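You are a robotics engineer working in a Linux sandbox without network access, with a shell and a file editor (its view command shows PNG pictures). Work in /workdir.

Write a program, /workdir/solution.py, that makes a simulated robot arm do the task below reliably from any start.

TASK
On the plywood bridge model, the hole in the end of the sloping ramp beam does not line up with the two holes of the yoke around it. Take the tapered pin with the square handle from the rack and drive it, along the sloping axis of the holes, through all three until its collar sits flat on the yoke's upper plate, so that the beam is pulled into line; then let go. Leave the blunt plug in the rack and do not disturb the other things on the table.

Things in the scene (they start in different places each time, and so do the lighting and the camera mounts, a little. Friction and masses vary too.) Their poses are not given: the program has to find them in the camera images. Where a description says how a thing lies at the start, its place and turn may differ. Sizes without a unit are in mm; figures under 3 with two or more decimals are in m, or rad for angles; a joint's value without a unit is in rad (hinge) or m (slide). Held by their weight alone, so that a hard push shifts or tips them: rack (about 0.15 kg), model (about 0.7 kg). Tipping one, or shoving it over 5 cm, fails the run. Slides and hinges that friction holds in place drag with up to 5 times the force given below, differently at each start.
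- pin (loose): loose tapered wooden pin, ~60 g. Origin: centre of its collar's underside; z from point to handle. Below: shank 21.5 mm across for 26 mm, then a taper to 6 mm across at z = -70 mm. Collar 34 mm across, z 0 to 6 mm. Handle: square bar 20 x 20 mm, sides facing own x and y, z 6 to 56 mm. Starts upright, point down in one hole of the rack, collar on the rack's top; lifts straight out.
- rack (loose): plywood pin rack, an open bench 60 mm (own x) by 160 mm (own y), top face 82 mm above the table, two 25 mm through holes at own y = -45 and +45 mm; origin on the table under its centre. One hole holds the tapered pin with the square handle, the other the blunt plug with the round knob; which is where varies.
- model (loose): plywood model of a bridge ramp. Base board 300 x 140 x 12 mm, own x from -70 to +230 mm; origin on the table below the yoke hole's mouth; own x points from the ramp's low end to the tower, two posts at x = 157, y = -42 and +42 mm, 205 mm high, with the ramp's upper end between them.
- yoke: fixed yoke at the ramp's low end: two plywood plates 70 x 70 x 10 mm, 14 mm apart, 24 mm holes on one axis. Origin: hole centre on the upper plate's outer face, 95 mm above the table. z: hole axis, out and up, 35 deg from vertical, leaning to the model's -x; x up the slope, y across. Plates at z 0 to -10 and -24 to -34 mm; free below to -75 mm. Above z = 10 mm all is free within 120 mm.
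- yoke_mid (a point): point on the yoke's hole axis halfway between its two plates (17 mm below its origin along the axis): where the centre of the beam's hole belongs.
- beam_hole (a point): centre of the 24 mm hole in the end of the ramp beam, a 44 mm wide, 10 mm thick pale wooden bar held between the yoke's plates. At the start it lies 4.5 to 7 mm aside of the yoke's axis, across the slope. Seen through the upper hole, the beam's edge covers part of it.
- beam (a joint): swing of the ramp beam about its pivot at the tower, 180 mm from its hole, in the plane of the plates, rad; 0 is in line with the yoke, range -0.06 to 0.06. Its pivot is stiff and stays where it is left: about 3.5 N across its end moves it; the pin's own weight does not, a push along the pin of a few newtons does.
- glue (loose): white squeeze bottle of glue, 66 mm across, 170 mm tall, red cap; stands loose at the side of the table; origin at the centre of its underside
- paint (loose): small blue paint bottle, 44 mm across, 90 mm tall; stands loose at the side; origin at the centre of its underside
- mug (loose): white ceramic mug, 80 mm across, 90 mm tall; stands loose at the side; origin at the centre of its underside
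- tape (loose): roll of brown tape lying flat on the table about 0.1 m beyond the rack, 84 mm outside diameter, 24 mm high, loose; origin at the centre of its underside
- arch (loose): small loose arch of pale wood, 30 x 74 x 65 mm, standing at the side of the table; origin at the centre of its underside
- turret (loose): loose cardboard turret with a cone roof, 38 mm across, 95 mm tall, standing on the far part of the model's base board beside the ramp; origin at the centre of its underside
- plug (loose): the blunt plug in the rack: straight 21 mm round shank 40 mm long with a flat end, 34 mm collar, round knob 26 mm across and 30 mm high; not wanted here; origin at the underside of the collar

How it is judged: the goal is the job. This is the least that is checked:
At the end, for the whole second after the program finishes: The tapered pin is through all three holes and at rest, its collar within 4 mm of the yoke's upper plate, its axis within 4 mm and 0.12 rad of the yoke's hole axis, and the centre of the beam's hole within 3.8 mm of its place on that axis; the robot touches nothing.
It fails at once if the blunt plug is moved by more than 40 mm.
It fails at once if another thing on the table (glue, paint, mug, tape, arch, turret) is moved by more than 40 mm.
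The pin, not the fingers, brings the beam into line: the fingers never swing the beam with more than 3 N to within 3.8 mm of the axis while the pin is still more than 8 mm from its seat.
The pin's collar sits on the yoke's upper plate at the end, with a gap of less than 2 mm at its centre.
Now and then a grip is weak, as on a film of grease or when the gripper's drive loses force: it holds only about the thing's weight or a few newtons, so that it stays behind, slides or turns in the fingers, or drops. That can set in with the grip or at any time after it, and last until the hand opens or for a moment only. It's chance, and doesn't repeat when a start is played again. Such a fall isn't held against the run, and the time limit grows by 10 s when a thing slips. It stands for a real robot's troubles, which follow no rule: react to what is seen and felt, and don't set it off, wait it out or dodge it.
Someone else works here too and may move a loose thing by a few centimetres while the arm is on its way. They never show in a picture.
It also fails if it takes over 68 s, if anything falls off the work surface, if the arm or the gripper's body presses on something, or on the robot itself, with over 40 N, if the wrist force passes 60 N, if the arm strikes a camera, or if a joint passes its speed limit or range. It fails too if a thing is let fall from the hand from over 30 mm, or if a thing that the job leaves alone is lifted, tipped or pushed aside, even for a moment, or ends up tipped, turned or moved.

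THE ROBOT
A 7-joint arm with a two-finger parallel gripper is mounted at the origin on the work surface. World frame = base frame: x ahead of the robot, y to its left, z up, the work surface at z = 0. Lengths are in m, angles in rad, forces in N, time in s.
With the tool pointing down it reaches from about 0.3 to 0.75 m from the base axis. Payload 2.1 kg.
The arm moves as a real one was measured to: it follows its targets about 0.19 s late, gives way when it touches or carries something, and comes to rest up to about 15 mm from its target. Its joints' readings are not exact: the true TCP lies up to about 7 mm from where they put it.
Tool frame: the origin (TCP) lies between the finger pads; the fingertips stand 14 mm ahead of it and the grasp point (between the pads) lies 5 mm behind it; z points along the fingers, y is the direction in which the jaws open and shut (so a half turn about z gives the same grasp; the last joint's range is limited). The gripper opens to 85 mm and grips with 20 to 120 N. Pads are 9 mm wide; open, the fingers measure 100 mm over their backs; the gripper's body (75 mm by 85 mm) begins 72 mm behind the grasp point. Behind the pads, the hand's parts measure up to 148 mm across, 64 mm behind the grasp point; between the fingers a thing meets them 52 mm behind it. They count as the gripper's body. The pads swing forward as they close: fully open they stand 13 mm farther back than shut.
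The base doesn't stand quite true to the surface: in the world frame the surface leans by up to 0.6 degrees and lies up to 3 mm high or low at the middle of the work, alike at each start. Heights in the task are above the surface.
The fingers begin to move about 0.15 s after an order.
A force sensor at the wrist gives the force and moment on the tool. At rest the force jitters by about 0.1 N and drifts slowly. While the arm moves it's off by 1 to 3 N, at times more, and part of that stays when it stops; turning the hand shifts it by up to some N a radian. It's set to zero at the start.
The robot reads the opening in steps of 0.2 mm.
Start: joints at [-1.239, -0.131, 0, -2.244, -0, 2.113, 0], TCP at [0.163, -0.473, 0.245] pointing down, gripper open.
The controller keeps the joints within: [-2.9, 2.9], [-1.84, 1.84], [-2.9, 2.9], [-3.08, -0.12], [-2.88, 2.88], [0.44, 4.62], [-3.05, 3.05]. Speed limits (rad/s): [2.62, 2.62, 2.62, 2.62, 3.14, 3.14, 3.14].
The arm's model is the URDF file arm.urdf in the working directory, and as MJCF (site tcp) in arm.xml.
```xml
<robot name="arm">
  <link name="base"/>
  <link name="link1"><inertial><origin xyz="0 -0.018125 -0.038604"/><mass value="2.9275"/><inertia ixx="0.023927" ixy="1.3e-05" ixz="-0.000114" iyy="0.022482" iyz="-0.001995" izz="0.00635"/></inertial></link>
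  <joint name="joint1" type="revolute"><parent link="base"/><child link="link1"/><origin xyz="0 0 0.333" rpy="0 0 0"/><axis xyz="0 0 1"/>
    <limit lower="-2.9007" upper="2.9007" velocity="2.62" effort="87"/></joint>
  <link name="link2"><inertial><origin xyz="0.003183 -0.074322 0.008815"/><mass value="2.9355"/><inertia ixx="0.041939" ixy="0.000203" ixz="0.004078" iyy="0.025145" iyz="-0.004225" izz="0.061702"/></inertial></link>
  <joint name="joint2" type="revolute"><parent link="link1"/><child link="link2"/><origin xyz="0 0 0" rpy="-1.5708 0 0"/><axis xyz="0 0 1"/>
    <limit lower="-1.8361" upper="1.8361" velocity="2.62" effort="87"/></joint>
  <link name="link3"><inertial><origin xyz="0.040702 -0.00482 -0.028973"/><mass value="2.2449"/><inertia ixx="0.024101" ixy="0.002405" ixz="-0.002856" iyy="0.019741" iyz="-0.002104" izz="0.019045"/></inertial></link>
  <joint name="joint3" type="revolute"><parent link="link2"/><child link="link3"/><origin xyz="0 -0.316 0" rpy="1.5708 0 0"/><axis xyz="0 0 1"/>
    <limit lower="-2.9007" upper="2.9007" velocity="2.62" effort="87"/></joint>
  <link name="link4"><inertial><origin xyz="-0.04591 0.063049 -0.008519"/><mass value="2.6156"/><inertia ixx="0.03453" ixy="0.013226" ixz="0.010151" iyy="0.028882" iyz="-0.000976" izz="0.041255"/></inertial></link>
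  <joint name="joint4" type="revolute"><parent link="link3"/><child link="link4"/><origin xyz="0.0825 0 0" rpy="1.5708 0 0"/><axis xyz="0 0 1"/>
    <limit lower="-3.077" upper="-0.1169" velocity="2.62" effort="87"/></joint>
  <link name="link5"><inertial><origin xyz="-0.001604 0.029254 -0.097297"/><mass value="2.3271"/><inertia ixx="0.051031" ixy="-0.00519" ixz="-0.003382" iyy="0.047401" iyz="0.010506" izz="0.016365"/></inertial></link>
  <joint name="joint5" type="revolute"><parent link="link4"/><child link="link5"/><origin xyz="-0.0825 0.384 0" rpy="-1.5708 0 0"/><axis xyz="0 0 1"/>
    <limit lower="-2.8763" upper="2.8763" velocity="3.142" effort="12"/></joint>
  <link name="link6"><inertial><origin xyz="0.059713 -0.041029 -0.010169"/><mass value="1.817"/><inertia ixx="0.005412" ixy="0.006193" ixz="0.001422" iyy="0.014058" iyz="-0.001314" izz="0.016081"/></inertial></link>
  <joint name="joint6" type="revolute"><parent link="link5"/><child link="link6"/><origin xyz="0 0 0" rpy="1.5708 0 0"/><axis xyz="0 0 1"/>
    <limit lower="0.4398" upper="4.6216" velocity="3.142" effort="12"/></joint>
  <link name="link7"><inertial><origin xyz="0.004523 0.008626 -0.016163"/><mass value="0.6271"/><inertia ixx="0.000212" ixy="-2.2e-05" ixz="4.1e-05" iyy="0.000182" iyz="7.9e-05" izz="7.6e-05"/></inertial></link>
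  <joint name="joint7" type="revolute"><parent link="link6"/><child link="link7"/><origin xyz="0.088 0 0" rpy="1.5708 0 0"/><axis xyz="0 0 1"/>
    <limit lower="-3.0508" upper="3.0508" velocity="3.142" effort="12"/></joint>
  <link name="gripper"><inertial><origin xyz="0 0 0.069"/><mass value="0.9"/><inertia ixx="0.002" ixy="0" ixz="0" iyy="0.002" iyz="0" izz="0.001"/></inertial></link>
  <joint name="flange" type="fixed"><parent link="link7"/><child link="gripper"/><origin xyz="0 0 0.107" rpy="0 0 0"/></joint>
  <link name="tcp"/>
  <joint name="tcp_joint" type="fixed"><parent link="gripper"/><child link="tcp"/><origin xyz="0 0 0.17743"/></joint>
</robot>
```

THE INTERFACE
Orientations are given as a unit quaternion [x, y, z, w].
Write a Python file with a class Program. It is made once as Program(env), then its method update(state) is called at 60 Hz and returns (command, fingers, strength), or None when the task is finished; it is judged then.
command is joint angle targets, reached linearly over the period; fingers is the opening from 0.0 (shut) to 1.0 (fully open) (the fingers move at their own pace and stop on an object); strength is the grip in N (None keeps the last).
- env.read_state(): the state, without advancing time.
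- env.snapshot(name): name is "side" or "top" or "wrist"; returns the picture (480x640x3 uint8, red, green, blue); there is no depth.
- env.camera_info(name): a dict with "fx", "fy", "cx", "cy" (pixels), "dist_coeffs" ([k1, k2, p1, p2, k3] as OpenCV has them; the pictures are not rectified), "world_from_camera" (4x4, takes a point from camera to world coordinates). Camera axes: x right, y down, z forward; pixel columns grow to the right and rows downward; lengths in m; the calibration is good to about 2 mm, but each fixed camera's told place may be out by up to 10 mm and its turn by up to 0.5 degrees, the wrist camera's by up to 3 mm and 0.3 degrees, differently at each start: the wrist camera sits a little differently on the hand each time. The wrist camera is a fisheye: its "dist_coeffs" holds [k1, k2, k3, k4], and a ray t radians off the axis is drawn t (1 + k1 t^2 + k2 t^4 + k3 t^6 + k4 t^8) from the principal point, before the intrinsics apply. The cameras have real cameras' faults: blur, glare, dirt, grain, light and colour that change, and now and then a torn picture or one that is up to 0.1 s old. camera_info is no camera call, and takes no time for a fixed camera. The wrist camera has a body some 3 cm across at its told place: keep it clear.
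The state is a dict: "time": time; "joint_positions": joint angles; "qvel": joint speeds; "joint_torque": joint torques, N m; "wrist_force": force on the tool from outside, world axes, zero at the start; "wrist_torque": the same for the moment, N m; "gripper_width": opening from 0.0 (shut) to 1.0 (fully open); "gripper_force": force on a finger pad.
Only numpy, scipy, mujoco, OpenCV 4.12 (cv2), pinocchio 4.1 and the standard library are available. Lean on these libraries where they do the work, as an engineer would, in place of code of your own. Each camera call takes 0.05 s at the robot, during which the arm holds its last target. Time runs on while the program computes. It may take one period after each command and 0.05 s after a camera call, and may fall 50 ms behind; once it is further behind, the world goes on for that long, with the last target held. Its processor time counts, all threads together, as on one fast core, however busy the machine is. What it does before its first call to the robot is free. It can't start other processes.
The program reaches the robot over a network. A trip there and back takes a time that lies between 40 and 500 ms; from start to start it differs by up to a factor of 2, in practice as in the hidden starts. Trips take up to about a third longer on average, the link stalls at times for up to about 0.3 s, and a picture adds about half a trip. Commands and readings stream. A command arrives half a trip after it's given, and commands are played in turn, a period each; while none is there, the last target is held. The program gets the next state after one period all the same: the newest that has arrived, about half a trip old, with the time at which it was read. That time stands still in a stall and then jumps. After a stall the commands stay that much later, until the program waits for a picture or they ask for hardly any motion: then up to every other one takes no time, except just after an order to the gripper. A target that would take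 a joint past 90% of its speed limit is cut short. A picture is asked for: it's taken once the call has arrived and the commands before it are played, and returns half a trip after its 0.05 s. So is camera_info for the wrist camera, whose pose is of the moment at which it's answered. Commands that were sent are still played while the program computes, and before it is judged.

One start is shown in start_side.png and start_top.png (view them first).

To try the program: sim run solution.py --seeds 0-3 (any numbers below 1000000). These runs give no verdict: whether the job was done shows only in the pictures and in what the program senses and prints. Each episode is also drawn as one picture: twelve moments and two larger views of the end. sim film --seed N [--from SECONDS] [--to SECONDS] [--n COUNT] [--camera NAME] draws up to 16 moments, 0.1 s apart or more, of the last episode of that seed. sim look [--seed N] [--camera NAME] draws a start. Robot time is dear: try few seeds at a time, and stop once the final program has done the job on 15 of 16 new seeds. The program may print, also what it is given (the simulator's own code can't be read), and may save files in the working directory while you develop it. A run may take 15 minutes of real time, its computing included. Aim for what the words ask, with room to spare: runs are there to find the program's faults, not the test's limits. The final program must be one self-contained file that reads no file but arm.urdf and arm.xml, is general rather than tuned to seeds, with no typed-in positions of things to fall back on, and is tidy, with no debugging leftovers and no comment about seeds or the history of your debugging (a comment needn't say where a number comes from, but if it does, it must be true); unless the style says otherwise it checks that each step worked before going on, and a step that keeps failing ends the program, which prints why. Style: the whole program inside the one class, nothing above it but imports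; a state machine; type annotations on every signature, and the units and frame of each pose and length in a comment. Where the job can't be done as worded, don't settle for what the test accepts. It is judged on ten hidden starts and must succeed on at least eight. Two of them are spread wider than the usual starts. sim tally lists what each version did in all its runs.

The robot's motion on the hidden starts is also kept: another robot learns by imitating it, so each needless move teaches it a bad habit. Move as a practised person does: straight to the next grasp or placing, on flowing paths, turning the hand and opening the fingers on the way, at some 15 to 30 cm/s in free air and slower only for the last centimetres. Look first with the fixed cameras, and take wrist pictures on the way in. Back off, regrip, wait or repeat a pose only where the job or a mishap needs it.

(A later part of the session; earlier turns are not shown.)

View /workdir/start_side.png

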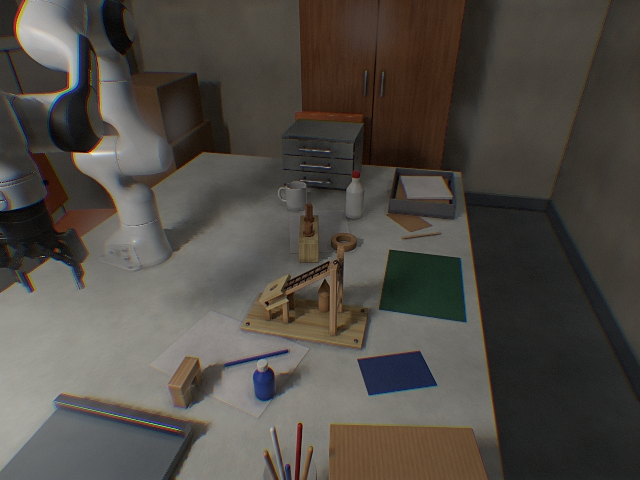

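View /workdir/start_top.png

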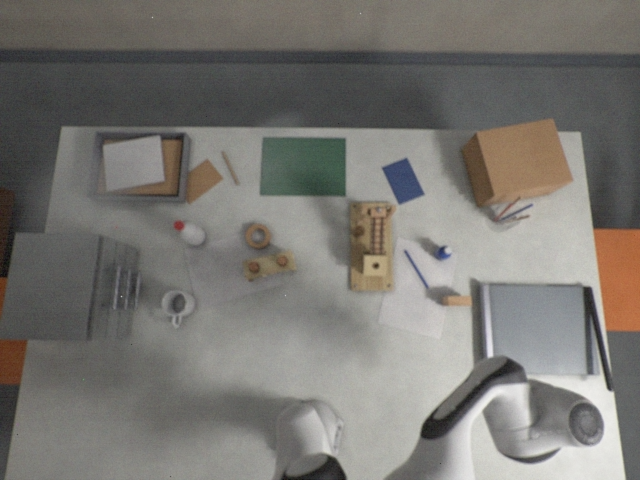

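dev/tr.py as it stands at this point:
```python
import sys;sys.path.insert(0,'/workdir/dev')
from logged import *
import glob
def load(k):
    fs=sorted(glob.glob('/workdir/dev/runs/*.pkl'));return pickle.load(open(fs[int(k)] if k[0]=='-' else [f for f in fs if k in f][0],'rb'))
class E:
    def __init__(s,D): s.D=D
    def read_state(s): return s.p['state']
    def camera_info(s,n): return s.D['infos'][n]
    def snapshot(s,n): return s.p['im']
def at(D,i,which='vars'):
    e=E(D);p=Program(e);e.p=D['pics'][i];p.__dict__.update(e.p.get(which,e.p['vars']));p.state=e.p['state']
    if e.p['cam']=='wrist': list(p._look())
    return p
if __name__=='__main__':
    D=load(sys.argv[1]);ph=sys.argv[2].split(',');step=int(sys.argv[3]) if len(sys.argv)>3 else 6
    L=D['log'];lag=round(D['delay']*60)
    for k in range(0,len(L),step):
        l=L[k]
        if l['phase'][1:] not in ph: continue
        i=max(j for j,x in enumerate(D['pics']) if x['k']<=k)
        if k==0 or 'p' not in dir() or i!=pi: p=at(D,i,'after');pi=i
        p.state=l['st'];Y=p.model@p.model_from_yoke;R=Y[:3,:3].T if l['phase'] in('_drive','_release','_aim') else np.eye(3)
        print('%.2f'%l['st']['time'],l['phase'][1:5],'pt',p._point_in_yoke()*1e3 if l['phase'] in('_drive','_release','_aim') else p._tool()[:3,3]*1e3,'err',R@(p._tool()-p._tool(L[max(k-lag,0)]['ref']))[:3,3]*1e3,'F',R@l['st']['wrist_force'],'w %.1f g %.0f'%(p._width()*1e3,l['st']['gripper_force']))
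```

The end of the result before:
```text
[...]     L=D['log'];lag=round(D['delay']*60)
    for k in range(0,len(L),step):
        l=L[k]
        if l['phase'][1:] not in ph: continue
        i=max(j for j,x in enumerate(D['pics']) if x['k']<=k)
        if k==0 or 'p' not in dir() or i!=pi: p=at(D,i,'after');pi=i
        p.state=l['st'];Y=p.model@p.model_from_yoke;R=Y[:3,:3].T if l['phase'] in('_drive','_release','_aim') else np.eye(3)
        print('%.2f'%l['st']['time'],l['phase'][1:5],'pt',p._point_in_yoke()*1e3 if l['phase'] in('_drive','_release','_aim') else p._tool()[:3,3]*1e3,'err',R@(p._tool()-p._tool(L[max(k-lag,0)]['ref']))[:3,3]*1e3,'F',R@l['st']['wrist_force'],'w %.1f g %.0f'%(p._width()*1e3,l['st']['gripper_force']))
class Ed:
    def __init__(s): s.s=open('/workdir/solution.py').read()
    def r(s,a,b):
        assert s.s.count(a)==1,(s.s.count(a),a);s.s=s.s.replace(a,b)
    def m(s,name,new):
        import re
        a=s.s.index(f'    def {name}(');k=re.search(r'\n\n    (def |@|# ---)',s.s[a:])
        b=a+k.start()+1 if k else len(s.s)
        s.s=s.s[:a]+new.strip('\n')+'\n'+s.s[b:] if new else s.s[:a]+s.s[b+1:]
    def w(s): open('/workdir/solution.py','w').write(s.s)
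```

```bash
cd /workdir && cat -n solution.py | sed -n '248,265p;480,760p'
```

```bash
cd /workdir && cat -n solution.py | sed -n '760,1100p'
```

```text
   248	            return np.linalg.norm(self.state["wrist_force"] - rest) < 8.0
   249	
   250	        legs = self._legs([(self._pose(0.025 * self._way_out()) @ grasp, 0.15), (grasp, self.SLOW)])
   251	        mishap = "the fingers ran into something"
   252	        if (yield from self._glide(legs, 0.35, untouched)):
   253	            yield from self._close()
   254	            if self._holding() and np.linalg.norm((self._tool() - grasp)[:3, 3]) < 0.008:
   255	                self.held = True
   256	                self.pin_from_tool = self._hold(*self._grasp_terms(self._inverse(self.pin) @ self._tool()))
   257	                if self.place != "yoke":
   258	                    return "carry", ""
   259	                seen = self._inverse(self._yoke()) @ self.pin
   260	                self.roll = float(np.arctan2(seen[1, 0], seen[0, 0]))
   261	                return "drive", ""
   262	            mishap = "the fingers did not close on the handle"
   263	            yield from self._open()
   264	        return "line_up", mishap
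   265	
   480	    def _route_to_yoke(self, first: np.ndarray) -> Legs:
   481	        """Plans the insertion and returns the legs from joints first (rad) to where it starts."""
   482	        cost, self.roll, self.elbow = self._plan_insertion(self.pin_from_tool, first)
   483	        if cost >= self.BARRED:
   484	            raise self.Failure("the yoke is out of reach with this grasp")
   485	        return self._route(first, self._reach(self._on_axis(self.SIGHT_GAP), self.elbow))
   486	
   487	    def _route(self, first: np.ndarray, last: np.ndarray) -> Legs:
   488	        """Legs from joints first to last (rad), bowed in front of or over the things in between."""
   489	        spheres = self.HAND
   490	        if self.held:
   491	            point = self._apply(self._inverse(self.pin_from_tool), np.array([0, 0, -self.SHANK]))
   492	            spheres = np.vstack([spheres, np.r_[point, 0.005]])
   493	
   494	        def clearance(path: Sequence[np.ndarray]) -> float:
   495	            return min(self._clearance(self._tool(joints), spheres, self.DOUBT) for joints in path)
   496	
   497	        room = min(0.018, clearance([first, last])) - 0.006
   498	        halfway = (first + last) / 2
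   499	        best = (-np.inf, halfway)
   500	        for back, rise in ((0, 0), (0.03, 0.01), (0, 0.04), (0.06, 0.02), (0.05, 0.06), (0, 0.1), (0.06, 0.12)):
   501	            via = self._pose(self.model[:3, :3] @ (-back, 0, rise)) @ self._tool(halfway)
   502	            middle = self._solve(via, halfway, None)
   503	            found = clearance([*np.linspace(first, middle, 8), *np.linspace(middle, last, 8)])
   504	            if found > best[0] and self._price(via, middle, 0.0) < self.BARRED:
   505	                best = (found, middle)
   506	            if best[0] > room:
   507	                break
   508	        return [(best[1], self.FAST), (last, self.FAST)]
   509	
   510	    def _legs(self, stops: Sequence[tuple[np.ndarray, float]]) -> Legs:
   511	        """Legs from the present joints through nearby (world_from_tool, speed in m/s) stops."""
   512	        legs = [(self.joints, 0.0)]
   513	        for tool, speed in stops:
   514	            legs.append((self._solve(tool, legs[-1][0], self.elbow), speed))
   515	        return legs[1:]
   516	
   517	    # ---------------------------------------------------------------- motion
   518	
   519	    def _travel(self, goal: np.ndarray, height: float) -> Steps:
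   520	        """Moves to goal (world_from_tool) with the elbow upright, first rising to height (m) if lower."""
   521	        start, legs = self._tool(self.joints), []
   522	        if start[2, 3] < height - 0.01:
   523	            legs = [(self._solve(self._pose((0, 0, height - start[2, 3])) @ start, self.joints, None), self.FAST)]
   524	        self.elbow = self.UPRIGHT
   525	        yield from self._glide(legs + self._route(legs[0][0] if legs else self.joints, self._reach(goal, self.elbow)))
   526	
   527	    def _glide(self, legs: Legs, blend: float = 0.55, watch: Callable[[], bool] = lambda: True) -> Steps:
   528	        """Moves through legs, rounding their corners over blend (s).
   529	
   530	        Brakes and returns False as soon as watch does."""
   531	        knots, times = [self.joints], [0.0]
   532	        for joints, speed in legs:
   533	            places = [self._tool(q)[:3, 3] for q in np.linspace(knots[-1], joints, 6)]
   534	            length = np.linalg.norm(np.diff(places, axis=0), axis=1).sum()
   535	            times.append(times[-1] + max(length / speed, (abs(joints - knots[-1]) / self.CRUISE).max(), 0.02))
   536	            knots.append(joints)
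   537	        window = np.hanning(round(blend / self.PERIOD))
   538	        clock = np.arange(-blend / 2, times[-1] + blend / 2 + self.PERIOD, self.PERIOD)
   539	        path = np.array([np.interp(clock, times, column) for column in np.array(knots).T]).T
   540	        path = convolve1d(path, window / window.sum(), axis=0, mode="nearest")
   541	        speeds = np.gradient(path, self.PERIOD, axis=0)
   542	        for joints, speed, acceleration in zip(path, speeds, np.gradient(speeds, self.PERIOD, axis=0)):
   543	            if not watch():
   544	                for share in np.linspace(1, 0, 12):
   545	                    self._servo(self.joints + share * speed * self.PERIOD, share * speed)
   546	                    yield
   547	                return False
   548	            self._servo(joints, speed, acceleration)
   549	            yield
   550	        return True
   551	
   552	    def _servo(self, joints: np.ndarray, speed: np.ndarray, acceleration: np.ndarray = np.zeros(7),
   553	               force: np.ndarray = np.zeros(3), point: np.ndarray = np.zeros(3)) -> None:
   554	        """Sets the target that makes the springy arm follow a motion (rad, rad/s, rad/s^2)
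   555	        while it presses with force (N, world axes) at point (m, world)."""
   556	        rest = np.zeros(7)
   557	        gravity = pinocchio.rnea(self.arm, self.arm_data, joints, rest, rest).copy()
   558	        inertia = pinocchio.rnea(self.arm, self.arm_data, joints, rest, acceleration) - gravity + self.ROTOR * acceleration
   559	        flange, tcp = self._jacobian(joints, self.flange), self._jacobian(joints, self.tcp)
   560	        spring = np.diag(self.JOINT_SPRING) + flange.T * self.FLANGE_SPRING @ flange
   561	        damper = np.diag(self.JOINT_DAMPER + self.VISCOSITY) + flange.T * self.FLANGE_DAMPER @ flange
   562	        friction = (self.FRICTION + self.FRICTION_PER_LOAD * abs(gravity)) * np.tanh(speed / (0.004 + 0.04 * abs(acceleration)))
   563	        wrench = np.r_[force + (0, 0, self.PIN_WEIGHT * self.held), np.cross(point - self._tool(joints)[:3, 3], force)]
   564	        torque = inertia + damper @ speed + friction + flange[2] * self.SAG + tcp.T @ wrench
   565	        self.joints = joints
   566	        self.command = np.clip(joints + np.linalg.solve(spring, torque), self.LOWER + 0.01, self.UPPER - 0.01)
   567	
   568	    def _wait(self, duration: float) -> Steps:
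   569	        """Holds still for duration (s)."""
   570	        self._servo(self.joints, np.zeros(7))
   571	        for _ in range(round(duration / self.PERIOD)):
   572	            yield
   573	
   574	    def _relax(self) -> Steps:
   575	        """Takes the pressure off, leaving the hand where it is."""
   576	        pressing = self.command
   577	        self._servo(self.state["joint_positions"].copy(), np.zeros(7))
   578	        for self.command in np.linspace(pressing, self.command, 13)[1:]:
   579	            yield
   580	
   581	    def _close(self) -> Steps:
   582	        """Closes the fingers and waits until they have come to rest."""
   583	        self.opening = 0.0
   584	        self._servo(self.joints, np.zeros(7))
   585	        start = since = self.state["time"]
   586	        narrowest = self._width()
   587	        while self.state["time"] < start + 2.5:
   588	            yield
   589	            if self._width() < narrowest - 0.0005 or narrowest > self.OPENING - 0.004:
   590	                narrowest, since = self._width(), self.state["time"]
   591	            if self.state["time"] > since + (0.04 if self._holding() else 0.3):
   592	                return
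   593	
   594	    def _open(self) -> Steps:
   595	        """Opens the fingers and waits until they are off the handle."""
   596	        self.opening, self.held = self.OPENING, False
   597	        start = self.state["time"]
   598	        while self._width() < self.HANDLE + 0.008:
   599	            if self.state["time"] > start + 4.0:
   600	                raise self.Failure("the fingers do not open")
   601	            yield
   602	
   603	    def _width(self) -> float:
   604	        """Distance between the pads (m)."""
   605	        return self.state["gripper_width"] * self.STROKE
   606	
   607	    def _fingertip(self) -> float:
   608	        """The fingertips' z (m, tool frame). The pads swing back on their links as they open."""
   609	        return 0.014 + np.sqrt(0.057 ** 2 - (self._width() / 2 - 0.006) ** 2) - np.sqrt(0.057 ** 2 - 0.006 ** 2)
   610	
   611	    def _holding(self) -> bool:
   612	        """Whether the fingers stand as far apart as the handle is wide."""
   613	        return abs(self._width() - self.HANDLE) < 0.004
   614	
   615	    def _still_held(self) -> bool:
   616	        """Follows the carried pin, and keeps its last place when the fingers lose it."""
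   617	        self.held = self.held and self._holding()
   618	        if self.held:
   619	            self.pin = self._tool() @ self._inverse(self.pin_from_tool)
   620	        return self.held
   621	
   622	    # ---------------------------------------------------------------- kinematics
   623	
   624	    def _tool(self, joints: np.ndarray | None = None) -> np.ndarray:
   625	        """world_from_tool at the given joints (rad), or at those last read."""
   626	        joints = self.state["joint_positions"] if joints is None else joints
   627	        pinocchio.forwardKinematics(self.arm, self.arm_data, joints)
   628	        return pinocchio.updateFramePlacement(self.arm, self.arm_data, self.tcp).homogeneous
   629	
   630	    def _jacobian(self, joints: np.ndarray, frame: int) -> np.ndarray:
   631	        """Jacobian of a frame in world axes: three rows of m/rad, three of rad/rad."""
   632	        return pinocchio.computeFrameJacobian(self.arm, self.arm_data, joints, frame,
   633	                                              pinocchio.LOCAL_WORLD_ALIGNED)
   634	
   635	    def _reach(self, tool: np.ndarray, elbow: Elbow) -> np.ndarray:
   636	        """Joints (rad) for world_from_tool in the working posture, the last one within half a turn of zero."""
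   637	        bearing = np.arctan2(tool[1, 3], tool[0, 3])
   638	        seed = self.POSTURE + (bearing - elbow[1], *elbow, 0, 0, 0, 0)
   639	        seed[6] = bearing - np.arctan2(tool[1, 0], tool[0, 0])
   640	        joints = self._solve(tool, seed, elbow)
   641	        joints[6] = (joints[6] + np.pi) % (2 * np.pi) - np.pi
   642	        return joints
   643	
   644	    def _solve(self, tool: np.ndarray, seed: np.ndarray, elbow: Elbow | None) -> np.ndarray:
   645	        """Joints (rad) near seed for world_from_tool, with the elbow's lean if one is given."""
   646	        joints = seed.copy()
   647	        for _ in range(30):
   648	            now = self._tool(joints)
   649	            sin, cos = np.sin(joints), np.cos(joints)
   650	            if elbow is None:
   651	                lean, slope = 0.0, (0, 0)
   652	            elif elbow == self.UPRIGHT:
   653	                lean, slope = -joints[2], (0, 1)
   654	            else:
   655	                lean, slope = np.prod(np.sin(elbow)) - sin[1] * sin[2], (cos[1] * sin[2], sin[1] * cos[2])
   656	            error = np.r_[tool[:3, 3] - now[:3, 3], pinocchio.log3(tool[:3, :3] @ now[:3, :3].T), lean]
   657	            if np.abs(error).max() < 2e-5:
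   658	                break
   659	            jacobian = np.vstack([self._jacobian(joints, self.tcp), (0, *slope, 0, 0, 0, 0)])
   660	            step = np.linalg.solve(jacobian.T @ jacobian + 1e-4 * np.eye(7), jacobian.T @ error)
   661	            joints += step / max(1.0, 2 * np.abs(step).max())
   662	        return joints
   663	
   664	    @staticmethod
   665	    def _pose(shift: Sequence[float] = (0, 0, 0), turn: Sequence[float] = (0, 0, 0)) -> np.ndarray:
   666	        """The pose with a shift (m) and a rotation vector (rad)."""
   667	        pose = np.eye(4)
   668	        pose[:3, :3], pose[:3, 3] = pinocchio.exp3(np.array(turn, float)), shift
   669	        return pose
   670	
   671	    @staticmethod
   672	    def _inverse(pose: np.ndarray) -> np.ndarray:
   673	        return np.linalg.inv(pose)
   674	
   675	    @staticmethod
   676	    def _apply(pose: np.ndarray, points: np.ndarray) -> np.ndarray:
   677	        """Points (m) taken through a pose."""
   678	        return points @ pose[:3, :3].T + pose[:3, 3]
   679	
   680	    # ---------------------------------------------------------------- shapes
   681	
   682	    def _build_shapes(self) -> None:
   683	        """The things as convex parts, in mm, each in its own frame. Round parts are a little slim, as pictures show them."""
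   684	        yoke = self.model_from_yoke
   685	        collar = [(31.7, 1), (31.7, 5)]  # before its edges are rounded by 1 mm
   686	        self.pin_shape = [self._box((-10, -10, 4), (10, 10, 56), rounding=1.5), self._turned(collar, rounding=1),
   687	                          self._turned([(21, 0), (21, -26), (5.8, -70), (3.5, -72)])]
   688	        self.plug_shape = [self._turned([(24, 6), (24, 35)], rounding=1)]
   689	        self.rack_shape = [self._box((-30, -80, 70), (30, 80, 82)), self._box((-30, -80, 0), (30, -68, 72)),
   690	                           self._box((-30, 68, 0), (30, 80, 72))]
   691	        self.rack_shape += [self._turned(collar, self._pose(hole), 1) for hole in self.RACK_HOLES]
   692	        self.model_shape = [self._box((-70, -70, 0), (230, 70, 12)),
   693	                            self._box((-35, -35, -10), (35, 35, 0), yoke),
   694	                            self._box((-35, -35, -34), (35, 35, -24), yoke),
   695	                            self._turned([(24, 0.4), (24, 0.45)], yoke),  # the mouth of the hole
   696	                            self._box((150, 35, 10), (164, 49, 205)), self._box((150, -49, 10), (164, -35, 205))]
   697	        self.ramp_shape = [self._box((35, -28, -24), (192, 28, -4), yoke),  # covers the beam at any swing
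   698	                           self._box((85, 28, 10), (140, 68, 107))]  # covers the turret
   699	
   700	    def _box(self, low: Sequence[float], high: Sequence[float], pose: np.ndarray = np.eye(4),
   701	             rounding: float = 1.0) -> Solid:
   702	        """A box between two corners, with rounded edges (all mm), placed by pose."""
   703	        corners = np.array(list(itertools.product(*zip(np.add(low, rounding), np.subtract(high, rounding)))))
   704	        return self._solid(self._apply(pose, corners / 1000), rounding / 1000)
   705	
   706	    def _turned(self, profile: Sequence[tuple[float, float]], pose: np.ndarray = np.eye(4),
   707	                rounding: float = 0.0) -> Solid:
   708	        """A solid of revolution from (diameter, z) pairs, grown by rounding (all mm), placed by pose."""
   709	        angles = np.linspace(0, 2 * np.pi, 24, endpoint=False)
   710	        rings = [np.c_[size / 2 * np.cos(angles), size / 2 * np.sin(angles), np.full(24, z)] for size, z in profile]
   711	        return self._solid(self._apply(pose, np.vstack(rings) / 1000), rounding / 1000)
   712	
   713	    def _solid(self, corners: np.ndarray, rounding: float) -> Solid:
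   714	        """The convex hull of corners (m), grown by rounding (m)."""
   715	        hull = ConvexHull(corners)
   716	        samples = []
   717	        for face, triangle in enumerate(hull.simplices):
   718	            for opposite, other in enumerate(hull.neighbors[face]):
   719	                normals = hull.equations[[face, other], :3]
   720	                if other > face and normals[0] @ normals[1] < 0.9999:
   721	                    a, b = corners[np.delete(triangle, opposite)]
   722	                    length = np.linalg.norm(b - a)
   723	                    count = int(np.ceil(length / np.clip(length / 20, 0.0025, 0.006)))
   724	                    samples += [[a + (b - a) * (i + 0.5) / count, (b - a) / length, *normals] for i in range(count)]
   725	        planes = np.unique(hull.equations.round(7), axis=0)
   726	        planes[:, 3] -= rounding + 0.0003  # a little more, so that parts hide the seams between them
   727	        return self.Solid(np.array(samples), planes, rounding)
   728	
   729	    def _hand_shape(self) -> list[Solid]:
   730	        """The two pads, the two linkages behind them and the palm, at the present opening (mm, tool frame)."""
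   731	        half, tip = 500 * self._width(), 1000 * self._fingertip()
   732	        sides = (np.eye(4), self._pose(turn=(0, 0, np.pi)))
   733	        pads = [self._box((-4.5, half, tip - 36), (4.5, half + 6.5, tip), side, 0.0) for side in sides]
   734	        links = [self._box((-12, half + 1, -100), (12, 75, tip - 24), side) for side in sides]
   735	        return pads + links + [self._box((14, -45, -100), (38, 45, -57))]
   736	
   737	    # ---------------------------------------------------------------- top camera
   738	
   739	    @staticmethod
   740	    def _camera_matrix(info: dict[str, Any]) -> np.ndarray:
   741	        return np.array([[info["fx"], 0, info["cx"]], [0, info["fy"], info["cy"]], [0, 0, 1]])
   742	
   743	    def _find_slab(self, image: np.ndarray, height: float, size: tuple[float, float],
   744	                   board: np.ndarray | None) -> tuple[np.ndarray, float]:
   745	        """Finds a wooden rectangle (size and height in m) within reach in the top picture, off the
   746	        model's board (world_from_board) if given. Returns world_from_centre on the table and a score."""
   747	        cell = 0.005  # m
   748	        x, y = np.meshgrid(np.arange(0.15, 0.92, cell), np.arange(-0.55, 0.55, cell), indexing="ij")
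   749	        grid = np.dstack([x, y, np.full_like(x, height)])
   750	        info = self.env.camera_info("top")
   751	        rays = self._apply(self._inverse(info["world_from_camera"]), grid[::2, ::2].reshape(-1, 3))
   752	        pixels, _ = cv2.projectPoints(rays, np.zeros(3), np.zeros(3), self._camera_matrix(info),
   753	                                      np.asarray(info["dist_coeffs"], float))
   754	        pixels = cv2.pyrUp(pixels.reshape(*x[::2, ::2].shape, 2), dstsize=x.shape[::-1])
   755	        colour = self._sample(cv2.GaussianBlur(image, (0, 0), 1).astype(np.float32), pixels) + 8
   756	        wood = np.log(colour[..., 0] / colour[..., 2])
   757	        wood = np.clip(wood - np.median(wood), 0, 0.35)
   758	        if board is not None:
   759	            wood[(abs(self._apply(self._inverse(board), grid)[..., :2]) < (0.15, 0.07)).all(-1)] = 0
   760	        reach = int((np.hypot(*size) / 2 + 0.025) / cell)
```

```text
   760	        reach = int((np.hypot(*size) / 2 + 0.025) / cell)
   761	        u, v = np.mgrid[-reach:reach + 1, -reach:reach + 1] * cell
   762	        best = (np.eye(4), -1.0)
   763	        for yaw in np.radians(np.arange(-88, 90, 4)):
   764	            outside = np.maximum(abs(u * np.cos(yaw) + v * np.sin(yaw)) - size[0] / 2,
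   765	                                 abs(v * np.cos(yaw) - u * np.sin(yaw)) - size[1] / 2)
   766	            inner = np.clip(0.5 - outside / cell, 0, 1)
   767	            border = np.clip(0.5 - (outside - 0.02) / cell, 0, 1) - inner
   768	            score = cv2.filter2D(wood, -1, np.float32(inner / inner.sum() - border / border.sum()))
   769	            score[np.hypot(x, y) > 0.78] = -1
   770	            peak = np.unravel_index(score.argmax(), score.shape)
   771	            if score[peak] > best[1]:
   772	                best = (self._pose((x[peak], y[peak], 0), (0, 0, yaw)), float(score[peak]))
   773	        return best
   774	
   775	    # ---------------------------------------------------------------- wrist camera: things
   776	
   777	    def _observe(self, sight: Callable[[], bool]) -> Steps:
   778	        """Looks until sight is satisfied, twice at most: a picture may be torn or dazzled."""
   779	        for _ in range(2):
   780	            yield from self._look()
   781	            if sight():
   782	                return True
   783	        return False
   784	
   785	    def _look(self) -> Steps:
   786	        """Takes a wrist picture once the hand is still."""
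   787	        yield from self._wait(0.07)
   788	        image = cv2.medianBlur(self.env.snapshot("wrist"), 3).astype(np.float32)
   789	        self.state = self.env.read_state()
   790	        table = image[:300:6, ::6].reshape(-1, 3) + 2
   791	        red, green, blue = np.median(table / table[:, 1:2], axis=0)
   792	        mixed = cv2.transform(image, np.array([[1 / red / 3, 1 / green / 3, 1 / blue / 3], [1 / red, 0, -1 / blue]]))
   793	        mixed = cv2.GaussianBlur(mixed, (0, 0), 0.9)
   794	        level = cv2.GaussianBlur(mixed[..., 0], (0, 0), 3) + 6
   795	        slopes = np.dstack([cv2.Sobel(mixed, -1, 1, 0), cv2.Sobel(mixed, -1, 0, 1)]) / (8 * level[..., None])
   796	        self.view = self.View(self._tool(), self._hand_shape(), slopes, mixed[..., 0],
   797	                              mixed[..., 1] / (mixed[..., 0] + 6))
   798	        if self.place == "rack" and self.opening == self.OPENING:
   799	            self._see_pads()
   800	
   801	    def _see_pads(self) -> None:
   802	        """Corrects the camera's sideways place on the hand from the dark facings of the two pads."""
   803	        self.mount = self.told_mount
   804	        offsets = np.linspace(-0.006, 0.006, 61)  # m along the tool's y
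   805	        z = self._fingertip() - np.linspace(0.002, 0.024, 14)
   806	        shade = np.log(self.view.brightness + 6)
   807	        left, right = (self._dip(shade, self.view.tool, (-0.0045, y + offsets[:, None], z), 0.0013)
   808	                       for y in np.array([1, -1]) * (self._width() / 2 + 0.0005))
   809	        both = np.where(abs(offsets[:, None] - offsets) < 0.002, left[:, None] + right, -np.inf)
   810	        shift = offsets[list(np.unravel_index(both.argmax(), both.shape))].mean()
   811	        self.mount = self._pose((0, -np.clip(shift, -0.004, 0.004), 0)) @ self.told_mount
   812	
   813	    def _see_rack(self, enough: float = 0.45) -> bool:
   814	        """Updates the rack's pose if enough of its outline is found."""
   815	        rack, match = self._locate(self.rack_shape, self.rack, ())
   816	        if match > enough:
   817	            self.rack = rack
   818	        return match > enough
   819	
   820	    def _see_model(self, enough: float = 0.45) -> bool:
   821	        """Updates the model's pose if enough of its outline is found."""
   822	        blockers = [(self.ramp_shape, self.model), (self.pin_shape, self.pin), (self.rack_shape[:3], self.rack)]
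   823	        model, match = self._locate(self.model_shape, self.model, blockers)
   824	        if match > enough:
   825	            self.model = model
   826	        return match > enough
   827	
   828	    def _see_pin_in_yoke(self) -> bool:
   829	        """Finds the pin standing in the yoke: seated, or part of the way in and sagging down the slope."""
   830	        plates = [(self.model_shape[1:3], self.model)]
   831	        seen = self._inverse(self._yoke()) @ self.pin
   832	        roll = self._pose(turn=(0, 0, np.arctan2(seen[1, 0], seen[0, 0])))
   833	        pin, match = self._fit(self.pin_shape[:2], self._yoke() @ roll, (0.001, 0.001, 0.002, 0.03, 0.03, 0.05),
   834	                               (8, 6, 4, 3, 2))
   835	        if match < 0.75:
   836	            starts = [self._yoke() @ self._pose(turn=(side, -sag, 0)) @ roll
   837	                      for sag in (0, 0.08, 0.16, 0.24) for side in (-0.1, 0, 0.1)]
   838	            shifts = np.outer(np.linspace(0.006, 0.048, 22), (0, 0, 1))
   839	            for guess in self._search(self.pin_shape[:2], starts, shifts, plates, 4):
   840	                proud, better = self._fit(self.pin_shape, guess, (0.0015, 0.0015, 0.003, 0.05, 0.05, 0.15),
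   841	                                          blockers=plates)
   842	                if better > match + 0.08 and (self._inverse(self._yoke()) @ proud)[2, 3] > 0.005:
   843	                    pin, match = proud, better
   844	        return self._accept_pin(pin, match)
   845	
   846	    def _see_pin_lying(self, span: float) -> bool:
   847	        """Finds the pin lying on the table or the model's board within span (m) of its last place."""
   848	        centre = self._apply(self._inverse(self.rack), self.pin[:3, 3]) * (1, 1, 0) + (0, 0, 0.017)
   849	        steps = np.arange(-span, span, 0.006 if span > 0.1 else 0.003)
   850	        shifts = np.stack(np.meshgrid([0], steps, steps), -1)
   851	        starts = [self.rack @ self._pose(centre, (0, 0, yaw)) @ self._pose(turn=(0, -np.pi / 2, 0))
   852	                  for yaw in np.radians(np.arange(0, 360, 12))]
   853	        fits = [self._fit(self.pin_shape, guess @ self._pose(turn=(0, 0, roll)),
   854	                          (0.005, 0.008, 0.008, 0.15, 0.12, 0.3), (9, 6, 4, 3, 2, 2))
   855	                for guess in self._search(self.pin_shape, starts, shifts, (), 5) for roll in (0, np.pi / 4)]
   856	        return bool(fits) and self._accept_pin(*max(fits, key=lambda fit: fit[1]))
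   857	
   858	    def _accept_pin(self, pin: np.ndarray, match: float) -> bool:
   859	        """Takes pin (world_from_pin) if it fits the edges and the handle is of the pin's red wood."""
   860	        core = self._project(self._apply(self._camera_from(pin), np.outer(np.linspace(0.01, 0.05, 9), (0, 0, 1))))
   861	        found = match > 0.42 and np.median(self._sample(self.view.redness, core[None])) > 0.25
   862	        if found:
   863	            self.pin = pin
   864	        return found
   865	
   866	    def _see_pin_in_rack(self) -> bool:
   867	        """Finds which hole holds the pin and how it is turned."""
   868	        holes = [self.rack @ self._pose(hole) for hole in self.RACK_HOLES]
   869	        options = []
   870	        for hole, other in (holes, holes[::-1]):
   871	            turns = [hole @ self._pose(turn=(0, 0, yaw)) for yaw in np.radians(np.arange(0, 90, 7.5))]
   872	            scores = [self._support(self.pin_shape[:1], turn) for turn in turns]
   873	            options.append((max(scores) + self._support(self.plug_shape, other), turns[np.argmax(scores)], other))
   874	        _, guess, self.plug = max(options, key=lambda option: option[0])
   875	        return self._accept_pin(*self._fit(self.pin_shape[:2], guess, (0.001, 0.001, 0.0007, 0.01, 0.01, 0.15),
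   876	                                           (4, 3, 2, 2)))
   877	
   878	    def _see_pin_in_hand(self) -> bool:
   879	        """Measures the grasp. The camera lies in the plane in which the pin can turn and sees small
   880	        turns badly, so the known slant stands unless a quite different one fits clearly better."""
   881	        def pin_for(grasp: np.ndarray) -> np.ndarray:
   882	            return self.view.tool @ self._inverse(grasp)
   883	
   884	        known = pin_for(self.pin_from_tool)
   885	        pin, match = self._fit(self.pin_shape, known, (0.0006, 0.001, 0.003, 0.004, 0.002, 0.004), (8, 6, 4, 3, 2))
   886	        if match < 0.8:
   887	            shifts = np.stack(np.meshgrid(np.linspace(-0.018, 0.012, 16), [0], np.linspace(-0.032, 0.008, 21)), -1)
   888	            starts = [pin_for(self._hold(slant)) for slant in np.radians(np.arange(-20, 100, 5))]
   889	            slipped, better = max((self._fit(self.pin_shape, guess, (0.005, 0.001, 0.005, 0.004, 0.08, 0.004))
   890	                                   for guess in [known, *self._search(self.pin_shape, starts, shifts, (), 3)]),
   891	                                  key=lambda fit: fit[1])
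   892	            change = self._inverse(known) @ slipped
   893	            if abs(change[0, 2]) < 0.07:
   894	                change[:3, :3] = np.eye(3)
   895	                slipped, better = self._fit(self.pin_shape, known @ change, (0.001, 0.001, 0.003, 0.004, 0.002, 0.004))
   896	            if better > match + 0.12:
   897	                pin, match = slipped, better
   898	        if not self._accept_pin(pin, match):
   899	            return False
   900	        self.pin_from_tool = self._inverse(pin) @ self.view.tool
   901	        return True
   902	
   903	    def _search(self, shape: Sequence[Solid], starts: Sequence[np.ndarray], shifts: np.ndarray,
   904	                blockers: Blockers, count: int) -> list[np.ndarray]:
   905	        """Moves each of starts (world_from_shape) by the best of shifts (m, shape's frame), so that the
   906	        silhouette lies where redness falls off, and returns the count best poses."""
   907	        redness = cv2.GaussianBlur(np.clip(self.view.redness, 0, 0.9), (0, 0), 2)
   908	        slopes = np.dstack([cv2.Sobel(redness, -1, 1, 0), cv2.Sobel(redness, -1, 0, 1)])
   909	        shifts, found = shifts.reshape(-1, 3), []
   910	        for start in starts:
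   911	            points, _, normals, rim = self._outline(shape, start, blockers)
   912	            if rim.sum() > 20:
   913	                pixels = self._project(self._apply(self._camera_from(start), points[rim][::2] + shifts[:, None]))
   914	                score = np.tanh(-4 * (self._sample(slopes, pixels) * normals[rim][::2]).sum(2)).mean(1)
   915	                found.append((score.max(), start @ self._pose(shifts[score.argmax()])))
   916	        return [pose for _, pose in sorted(found, key=lambda item: -item[0])[:count]]
   917	
   918	    def _see_beam(self) -> None:
   919	        """Measures how far the beam's hole is aside from the two black rails on the beam."""
   920	        offsets = np.linspace(-0.011, 0.011, 45)  # m along the yoke's y
   921	        x = np.linspace(0.045, 0.12, 16)
   922	        aside = offsets[:, None] * (1 - x / self.BEAM_LENGTH)
   923	        dips = sum(self._dip(self.view.redness, self._yoke(), (x, rail + aside, -0.006), 0.004)
   924	                   for rail in (-0.012, 0.012))
   925	        self.beam_offset = float(np.clip(offsets[dips.argmax()], -0.007, 0.007))
   926	
   927	    def _dip(self, image: np.ndarray, frame: np.ndarray, lines: tuple[Any, Any, Any], flank: float) -> np.ndarray:
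   928	        """How much lower the image is on each line than flank (m) to either side of it along y.
   929	
   930	        lines holds x, y and z (m) in frame (world_from_frame), broadcast to one row per line."""
   931	        points = np.dstack(np.broadcast_arrays(*lines))
   932	        left, middle, right = (
   933	            self._sample(image, self._project(self._apply(self._camera_from(frame), points + (0, y, 0))))
   934	            for y in (flank, 0, -flank))
   935	        return (np.minimum(left, right) - middle).mean(1)
   936	
   937	    # ---------------------------------------------------------------- wrist camera: edge fitting
   938	
   939	    def _locate(self, shape: Sequence[Solid], last: np.ndarray, blockers: Blockers) -> tuple[np.ndarray, float]:
   940	        """Finds a thing that stands on the table within some 7 cm of its last pose (world_from_shape).
   941	        Returns the pose and the share of its silhouette that lies on edges."""
   942	        outline = self._outline(shape, last, blockers)
   943	        if outline.rim.sum() < 60:
   944	            return last, 0.0
   945	        points, normals = outline.points[outline.rim][::3], outline.normals[outline.rim][::3]
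   946	        wood = cv2.GaussianBlur(np.clip(self.view.redness, 0, 0.3), (0, 0), 3)
   947	        slopes = np.dstack([cv2.Sobel(wood, -1, 1, 0), cv2.Sobel(wood, -1, 0, 1)])
   948	        span = np.linspace(-0.075, 0.075, 26)
   949	        shifts = np.stack(np.meshgrid(span, span, [0]), -1).reshape(-1, 1, 3)
   950	        best, guess = -np.inf, last
   951	        for yaw in np.linspace(-0.36, 0.36, 13):
   952	            turned = last @ self._pose(turn=(0, 0, yaw))
   953	            pixels = self._project(self._apply(self._camera_from(turned), points + shifts))
   954	            score = -(self._sample(slopes, pixels) * normals).sum((1, 2))
   955	            if score.max() > best:
   956	                best, guess = score.max(), turned @ self._pose(shifts[score.argmax(), 0])
   957	        spread = (0.02, 0.02, 0.006, 0.012, 0.012, 0.1)
   958	        fits = [self._fit(shape, guess, spread, (10, 8, 5, 3, 2, 2), blockers),
   959	                self._fit(shape, last, spread, (6, 4, 3, 2, 2), blockers)]
   960	        return max(fits, key=lambda fit: fit[1])
   961	
   962	    def _fit(self, shape: Sequence[Solid], guess: np.ndarray, spread: Sequence[float],
   963	             reaches: Sequence[int] = (6, 4, 3, 2, 2), blockers: Blockers = ()) -> tuple[np.ndarray, float]:
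   964	        """Pulls a shape from guess (world_from_shape) onto the edges within each of reaches (px) in turn.
   965	
   966	        spread is the guess's uncertainty along (m) and about (rad) the shape's axes. Returns the pose
   967	        and the share of the silhouette that lies on edges."""
   968	        def placed(change: np.ndarray) -> np.ndarray:
   969	            return guess @ self._pose(*np.split(change * spread, 2))
   970	
   971	        change, match = np.zeros(6), 0.0
   972	        for reach in reaches:
   973	            points, pixels, normals, rim = self._outline(shape, placed(change), blockers)
   974	            if rim.sum() < 12:
   975	                return guess, 0.0
   976	            distance, weight = self._nearest_edges(pixels, normals, reach)
   977	            moved = [self._project(self._apply(self._camera_from(placed(change + 0.01 * unit)), points))
   978	                     for unit in np.eye(6)]
   979	            jacobian = ((np.array(moved) - pixels) * normals).sum(2).T / 0.01
   980	            step = np.zeros(6)
   981	            for _ in range(5):
   982	                trust = weight * np.where(rim, 0.45, 0.22) / (1 + (3 * (jacobian @ step - distance) / reach) ** 2)
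   983	                step = np.linalg.solve(jacobian.T * trust @ jacobian + np.eye(6), jacobian.T * trust @ distance - change)
   984	            change = change + step
   985	            match = float(np.mean((weight * (abs(jacobian @ step - distance) < 1))[rim]))
   986	        return placed(change), match
   987	
   988	    def _support(self, shape: Sequence[Solid], pose: np.ndarray) -> float:
   989	        """How well the picture's edges bear out a shape at pose (world_from_shape), 0 to 1."""
   990	        _, pixels, normals, _ = self._outline(shape, pose, ())
   991	        if len(pixels) < 12:
   992	            return 0.0
   993	        distance, weight = self._nearest_edges(pixels, normals, 2)
   994	        return float(np.mean(weight * np.exp(-(distance / 2) ** 2)))
   995	
   996	    def _nearest_edges(self, pixels: np.ndarray, normals: np.ndarray, reach: int) -> tuple[np.ndarray, np.ndarray]:
   997	        """Distance (px) along each normal to the likeliest edge within reach, and its weight, 0 to 1."""
   998	        offsets = np.arange(-reach - 0.5, reach + 0.6, 0.5)
   999	        slopes = self._sample(self.view.slopes, pixels[:, None] + offsets[:, None] * normals[:, None])
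  1000	        across = slopes[..., :2] * normals[:, None, :1] + slopes[..., 2:] * normals[:, None, 1:]
  1001	        strength = np.hypot(across[..., 0], 1.5 * across[..., 1])
  1002	        before, middle, after = strength[:, :-2], strength[:, 1:-1], strength[:, 2:]
  1003	        peaks = middle * (middle >= before) * (middle > after) * np.exp(-0.5 * (offsets[1:-1] / reach) ** 2)
  1004	        best = np.arange(len(pixels)), peaks.argmax(1)
  1005	        bend = np.minimum(before[best] - 2 * middle[best] + after[best], -1e-6)
  1006	        distance = offsets[1:-1][best[1]] + 0.25 * (before[best] - after[best]) / bend
  1007	        return np.clip(distance, -reach, reach), np.clip(peaks[best] / 0.08, 0, 1)
  1008	
  1009	    def _outline(self, shape: Sequence[Solid], pose: np.ndarray, blockers: Blockers) -> Outline:
  1010	        """The silhouette and creases of a shape at pose (world_from_shape) that nothing hides."""
  1011	        camera_from_shape = self._camera_from(pose)
  1012	        eye = self._inverse(camera_from_shape)[:3, 3]
  1013	        rows = []
  1014	        for index, solid in enumerate(shape):
  1015	            point, _, left, right = solid.edges.transpose(1, 0, 2)
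  1016	            sees_left, sees_right = (((eye - point) * normal).sum(1) > 0 for normal in (left, right))
  1017	            rim = sees_left != sees_right
  1018	            drawn = rim | (sees_left & ((left * right).sum(1) < 0.5))
  1019	            point, tangent, left, right = solid.edges[drawn].transpose(1, 0, 2)
  1020	            outward = np.cross(tangent, eye - point)
  1021	            outward *= (np.sign((outward * (left + right)).sum(1)) / np.linalg.norm(outward, axis=1))[:, None]
  1022	            point = point + solid.rounding * np.where(rim[drawn, None], outward, (left + right) / np.sqrt(2))
  1023	            rows.append(np.c_[point, tangent, outward, rim[drawn], np.full(len(point), index)])
  1024	        rows = np.vstack(rows)
  1025	        for index, solid in enumerate(shape):
  1026	            rows = rows[(rows[:, 10] == index) | ~self._hides(solid, rows[:, :3], eye)]
  1027	        for other, other_pose in [*blockers, (self.view.hand, self.view.tool)]:
  1028	            relative = self._inverse(other_pose) @ pose
  1029	            for solid in other:
  1030	                rows = rows[~self._hides(solid, self._apply(relative, rows[:, :3]), self._apply(relative, eye))]
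  1031	        if not len(rows):
  1032	            return self.Outline(np.zeros((0, 3)), np.zeros((0, 2)), np.zeros((0, 2)), np.zeros(0, bool))
  1033	        points = rows[:, :3]
  1034	        pixels, ahead, outside = self._project(self._apply(
  1035	            camera_from_shape, np.array([points, points + 1e-3 * rows[:, 3:6], points + 1e-3 * rows[:, 6:9]])))
  1036	        normals = (ahead - pixels)[:, ::-1] * (1, -1)
  1037	        normals *= (np.sign((normals * (outside - pixels)).sum(1)) / (np.linalg.norm(normals, axis=1) + 1e-9))[:, None]
  1038	        shown = ((pixels > 4) & (pixels < (636, 476))).all(1)
  1039	        return self.Outline(points[shown], pixels[shown], normals[shown], rows[shown, 9] > 0)
  1040	
  1041	    @staticmethod
  1042	    def _hides(solid: Solid, points: np.ndarray, eye: np.ndarray) -> np.ndarray:
  1043	        """Whether the solid lies between each point and the eye (m, the solid's frame)."""
  1044	        start = points @ solid.planes[:, :3].T + solid.planes[:, 3]
  1045	        end = solid.planes[:, :3] @ eye + solid.planes[:, 3]
  1046	        crossing = start / (start - end + 1e-12)
  1047	        enters = np.where(start > 0, np.where(end > 0, 2, crossing), 0).max(1)
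  1048	        return enters < np.where((start <= 0) & (end > 0), crossing, 1).min(1)
  1049	
  1050	    def _camera_from(self, pose: np.ndarray) -> np.ndarray:
  1051	        """camera_from_thing in the present view, given world_from_thing."""
  1052	        return self._inverse(self.view.tool @ self.mount) @ pose
  1053	
  1054	    def _project(self, points: np.ndarray) -> np.ndarray:
  1055	        """Wrist picture positions (px) of points (m, camera frame)."""
  1056	        flat = points[..., :2] / np.maximum(points[..., 2:], 1e-3)
  1057	        return cv2.fisheye.distortPoints(flat.reshape(-1, 1, 2), *self.lens).reshape(flat.shape)
  1058	
  1059	    @staticmethod
  1060	    def _sample(image: np.ndarray, pixels: np.ndarray) -> np.ndarray:
  1061	        """The image's values at a 2-D array of positions (px)."""
  1062	        return cv2.remap(image, pixels.astype(np.float32), None, cv2.INTER_LINEAR, borderMode=cv2.BORDER_REPLICATE)
```

```bash
cd /workdir && cat > dev/fall_diag.py <<'E'
from tr import *
import itertools
for k in sys.argv[1:]:
    D=load(k);p=at(D,len(D['pics'])-1,'after')
    print(k,'pin',p.pin[:3,3]*1e3,'axis',p.pin[:3,2].round(2)*100,'model',show(p.model),'post',p.posture[6], p.place)
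    for slant in (0.52,.75,.95,1.15,1.35):
        hold=p._hold(slant,(0.019*np.sin(slant)+0.0045*np.cos(slant)-0.008,0,0.035))
        side=p._sides()[0];g=side@hold;j=p._reach(g,p.UPRIGHT)
        print(slant,'tool z',g[:3,2].round(2)*100,'tcp',g[:3,3]*1e3,np.degrees(j).round(),'price %.2f'%p._price(g,j,.03),'clr %.0f'%(1e3*p._clearance(g,p.HAND[2:])),'ins',p._plan_insertion(hold,p.posture))
E
cd dev && python fall_diag.py 021279.63 021280.17 021285.26; cat plan_test.py; cat ../dev/show.py
```

```text
import sys;sys.path.insert(0,'/workdir/dev')
from tr import *
np.set_printoptions(precision=2)
D=load('020845');p=at(D,0);q0=p.state['joint_positions'].copy();rng=np.random.default_rng(0)
def run(g,tr):
    for _ in g: tr.append(p.joints.copy());cm.append(p.command.copy());p.state=dict(p.state,joint_positions=p.joints.copy())
st=[]
for n in range(int(sys.argv[1])):
    s=rng.choice([-1,1]);x=rng.uniform(.37,.58);y=s*rng.uniform(.04,.25);yaw=rng.uniform(-.45,.45)
    p.model=p._pose((x,y,0),(0,0,yaw))
    while True:
        p.rack=p._pose((rng.uniform(.38,.65),-s*rng.uniform(.04,.27),0),(0,0,rng.uniform(-.8,.8)))
        c=p._apply(np.linalg.inv(p.model)@p.rack,np.array([[a,b,0] for a in(-.03,.03) for b in(-.08,0,.08)]))
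        if not ((abs(c[:,0]-.08)<.16)&(abs(c[:,1])<.085)).any(): break
    h=rng.integers(2);p.pin=p.rack@p._pose(p.RACK_HOLES[h],(0,0,rng.uniform(0,7)));p.plug=p.rack@p._pose(p.RACK_HOLES[1-h])
    p.joints=q0.copy();p.held=False;p.place='rack';p.elbow=p.UPRIGHT;tr=[];cm=[];T=[];ct=[]
    desc=f'{n} m {x:.2f} {y:.2f} {np.degrees(yaw):.0f} r {p.rack[:2,3]}'
    try:
        t=time.process_time();p._plan_posture();ct.append(time.process_time()-t)
        above=p._pose(p.rack[:3,3]+(0,0,.225),(0,0,np.arctan2(p.rack[1,3],p.rack[0,3])-p.posture[6]))@p._hold(.4);run(p._travel(above,.24),tr);T.append(len(tr))
        t=time.process_time();g=p._plan_grasp();ct.append(time.process_time()-t);run(p._glide(p._route(p.joints,p._reach(p._pose((0,0,.06))@g,p.elbow)),.45),tr);T.append(len(tr))
        run(p._glide(p._legs([(g,.1)])),tr);T.append(len(tr));cl1=min(p._clearance(p._tool(q),p.HAND[2:]) for q in tr[::6]);p.held=True;p.state=dict(p.state,gripper_width=.018/.085);k=len(tr)
        t=time.process_time();G=sol.Program._carry(p);next(G);ct.append(time.process_time()-t);run(G,tr);T.append(len(tr))
        sp=np.vstack([p.HAND[2:],np.r_[p._apply(np.linalg.inv(p.pin_from_tool),np.array([0,0,-.07])),.004]]);cl2=min(p._clearance(p._tool(q),sp) for q in tr[k+55::4]);zmax=max(p._tool(q)[2,3] for q in tr[k::4])
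        path=p._axis_path(-.045);Q=path(np.linspace(-.045,.072,30));A=np.vstack([tr,Q]);mg=min((A-p.LOWER).min(),(p.UPPER-A).min());dv=abs(path(np.linspace(-.045,.072,30),1)).max()*.08
        cv=abs(np.diff(cm,axis=0)).max()*60
        st.append((mg,cl1,cl2,dv,zmax,cv,*np.diff([0]+T)/60,*ct,p.elbow!=p.UPRIGHT,p._grasp_terms(p.pin_from_tool)[0]))
        if mg<.1 or cl1<.008 or cl2<.012 or dv>1.3 or T[3]-T[2]>260 or T[1]-T[0]>110: print(desc,np.array(st[-1]),round(np.degrees(p.roll)),p.elbow,*[tr[i-1] for i in T[:3]],Q[0])
    except p.Failure as f: print(desc,'FAIL',f)
print('margin cl1 cl2 dv zmax cmdspeed T1..4 ct1..3 swivel slant');print(np.percentile(np.array(st,float),[0,10,50,90,100],axis=0))
import sys;sys.path.insert(0,'/workdir/dev')
from tr import *
V=[]
for k in sys.argv[1:]:
  k,_,sel=k.partition(':');D=load(k)
  for i,x in enumerate(D['pics']):
    if x['cam']!='wrist' or (sel and str(i) not in sel.split(',')): continue
    p=at(D,i,'after');held=x['phase'] in('_aim',)
    it=[(p.pin_shape,p.view.tool@np.linalg.inv(p.pin_from_tool) if held else p.pin,[] if held else [(p.rack_shape[:1],p.rack),(p.model_shape[1:3],p.model)])]
    it+=[(p.model_shape,p.model,[(p.ramp_shape,p.model)])] if x['phase'] in('_aim','_inspect') else [(p.rack_shape,p.rack)]
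    v=draw(p,x['im'],it,2,(140,20,360,340));cv2.putText(v,f"{k}:{i} {x['phase']}",(5,20),0,.7,(0,255,255),2);V.append(v)
cv2.imwrite('/workdir/pics/a.png',grid(V,3))
Error:   File arm.urdf does not exist
         at line 58 in /project/urdfdom/urdf_parser/src/model.cpp
Traceback (most recent call last):
  File "/workdir/dev/fall_diag.py", line 4, in <module>
    D=load(k);p=at(D,len(D['pics'])-1,'after')
                ~~^^^^^^^^^^^^^^^^^^^^^^^^^^^^
  File "/workdir/dev/tr.py", line 12, in at
    e=E(D);p=Program(e);e.p=D['pics'][i];p.__dict__.update(e.p.get(which,e.p['vars']));p.state=e.p['state']
             ~~~~~~~^^^
  File "/workdir/dev/logged.py", line 19, in __init__
    super().__init__(Env(env,s))
    ~~~~~~~~~~~~~~~~^^^^^^^^^^^^
  File "/workdir/solution.py", line 112, in __init__
    self.arm = pinocchio.buildModelFromUrdf("arm.urdf")
               ~~~~~~~~~~~~~~~~~~~~~~~~~~~~^^^^^^^^^^^^
ValueError: The file arm.urdf does not contain a valid URDF model.
```

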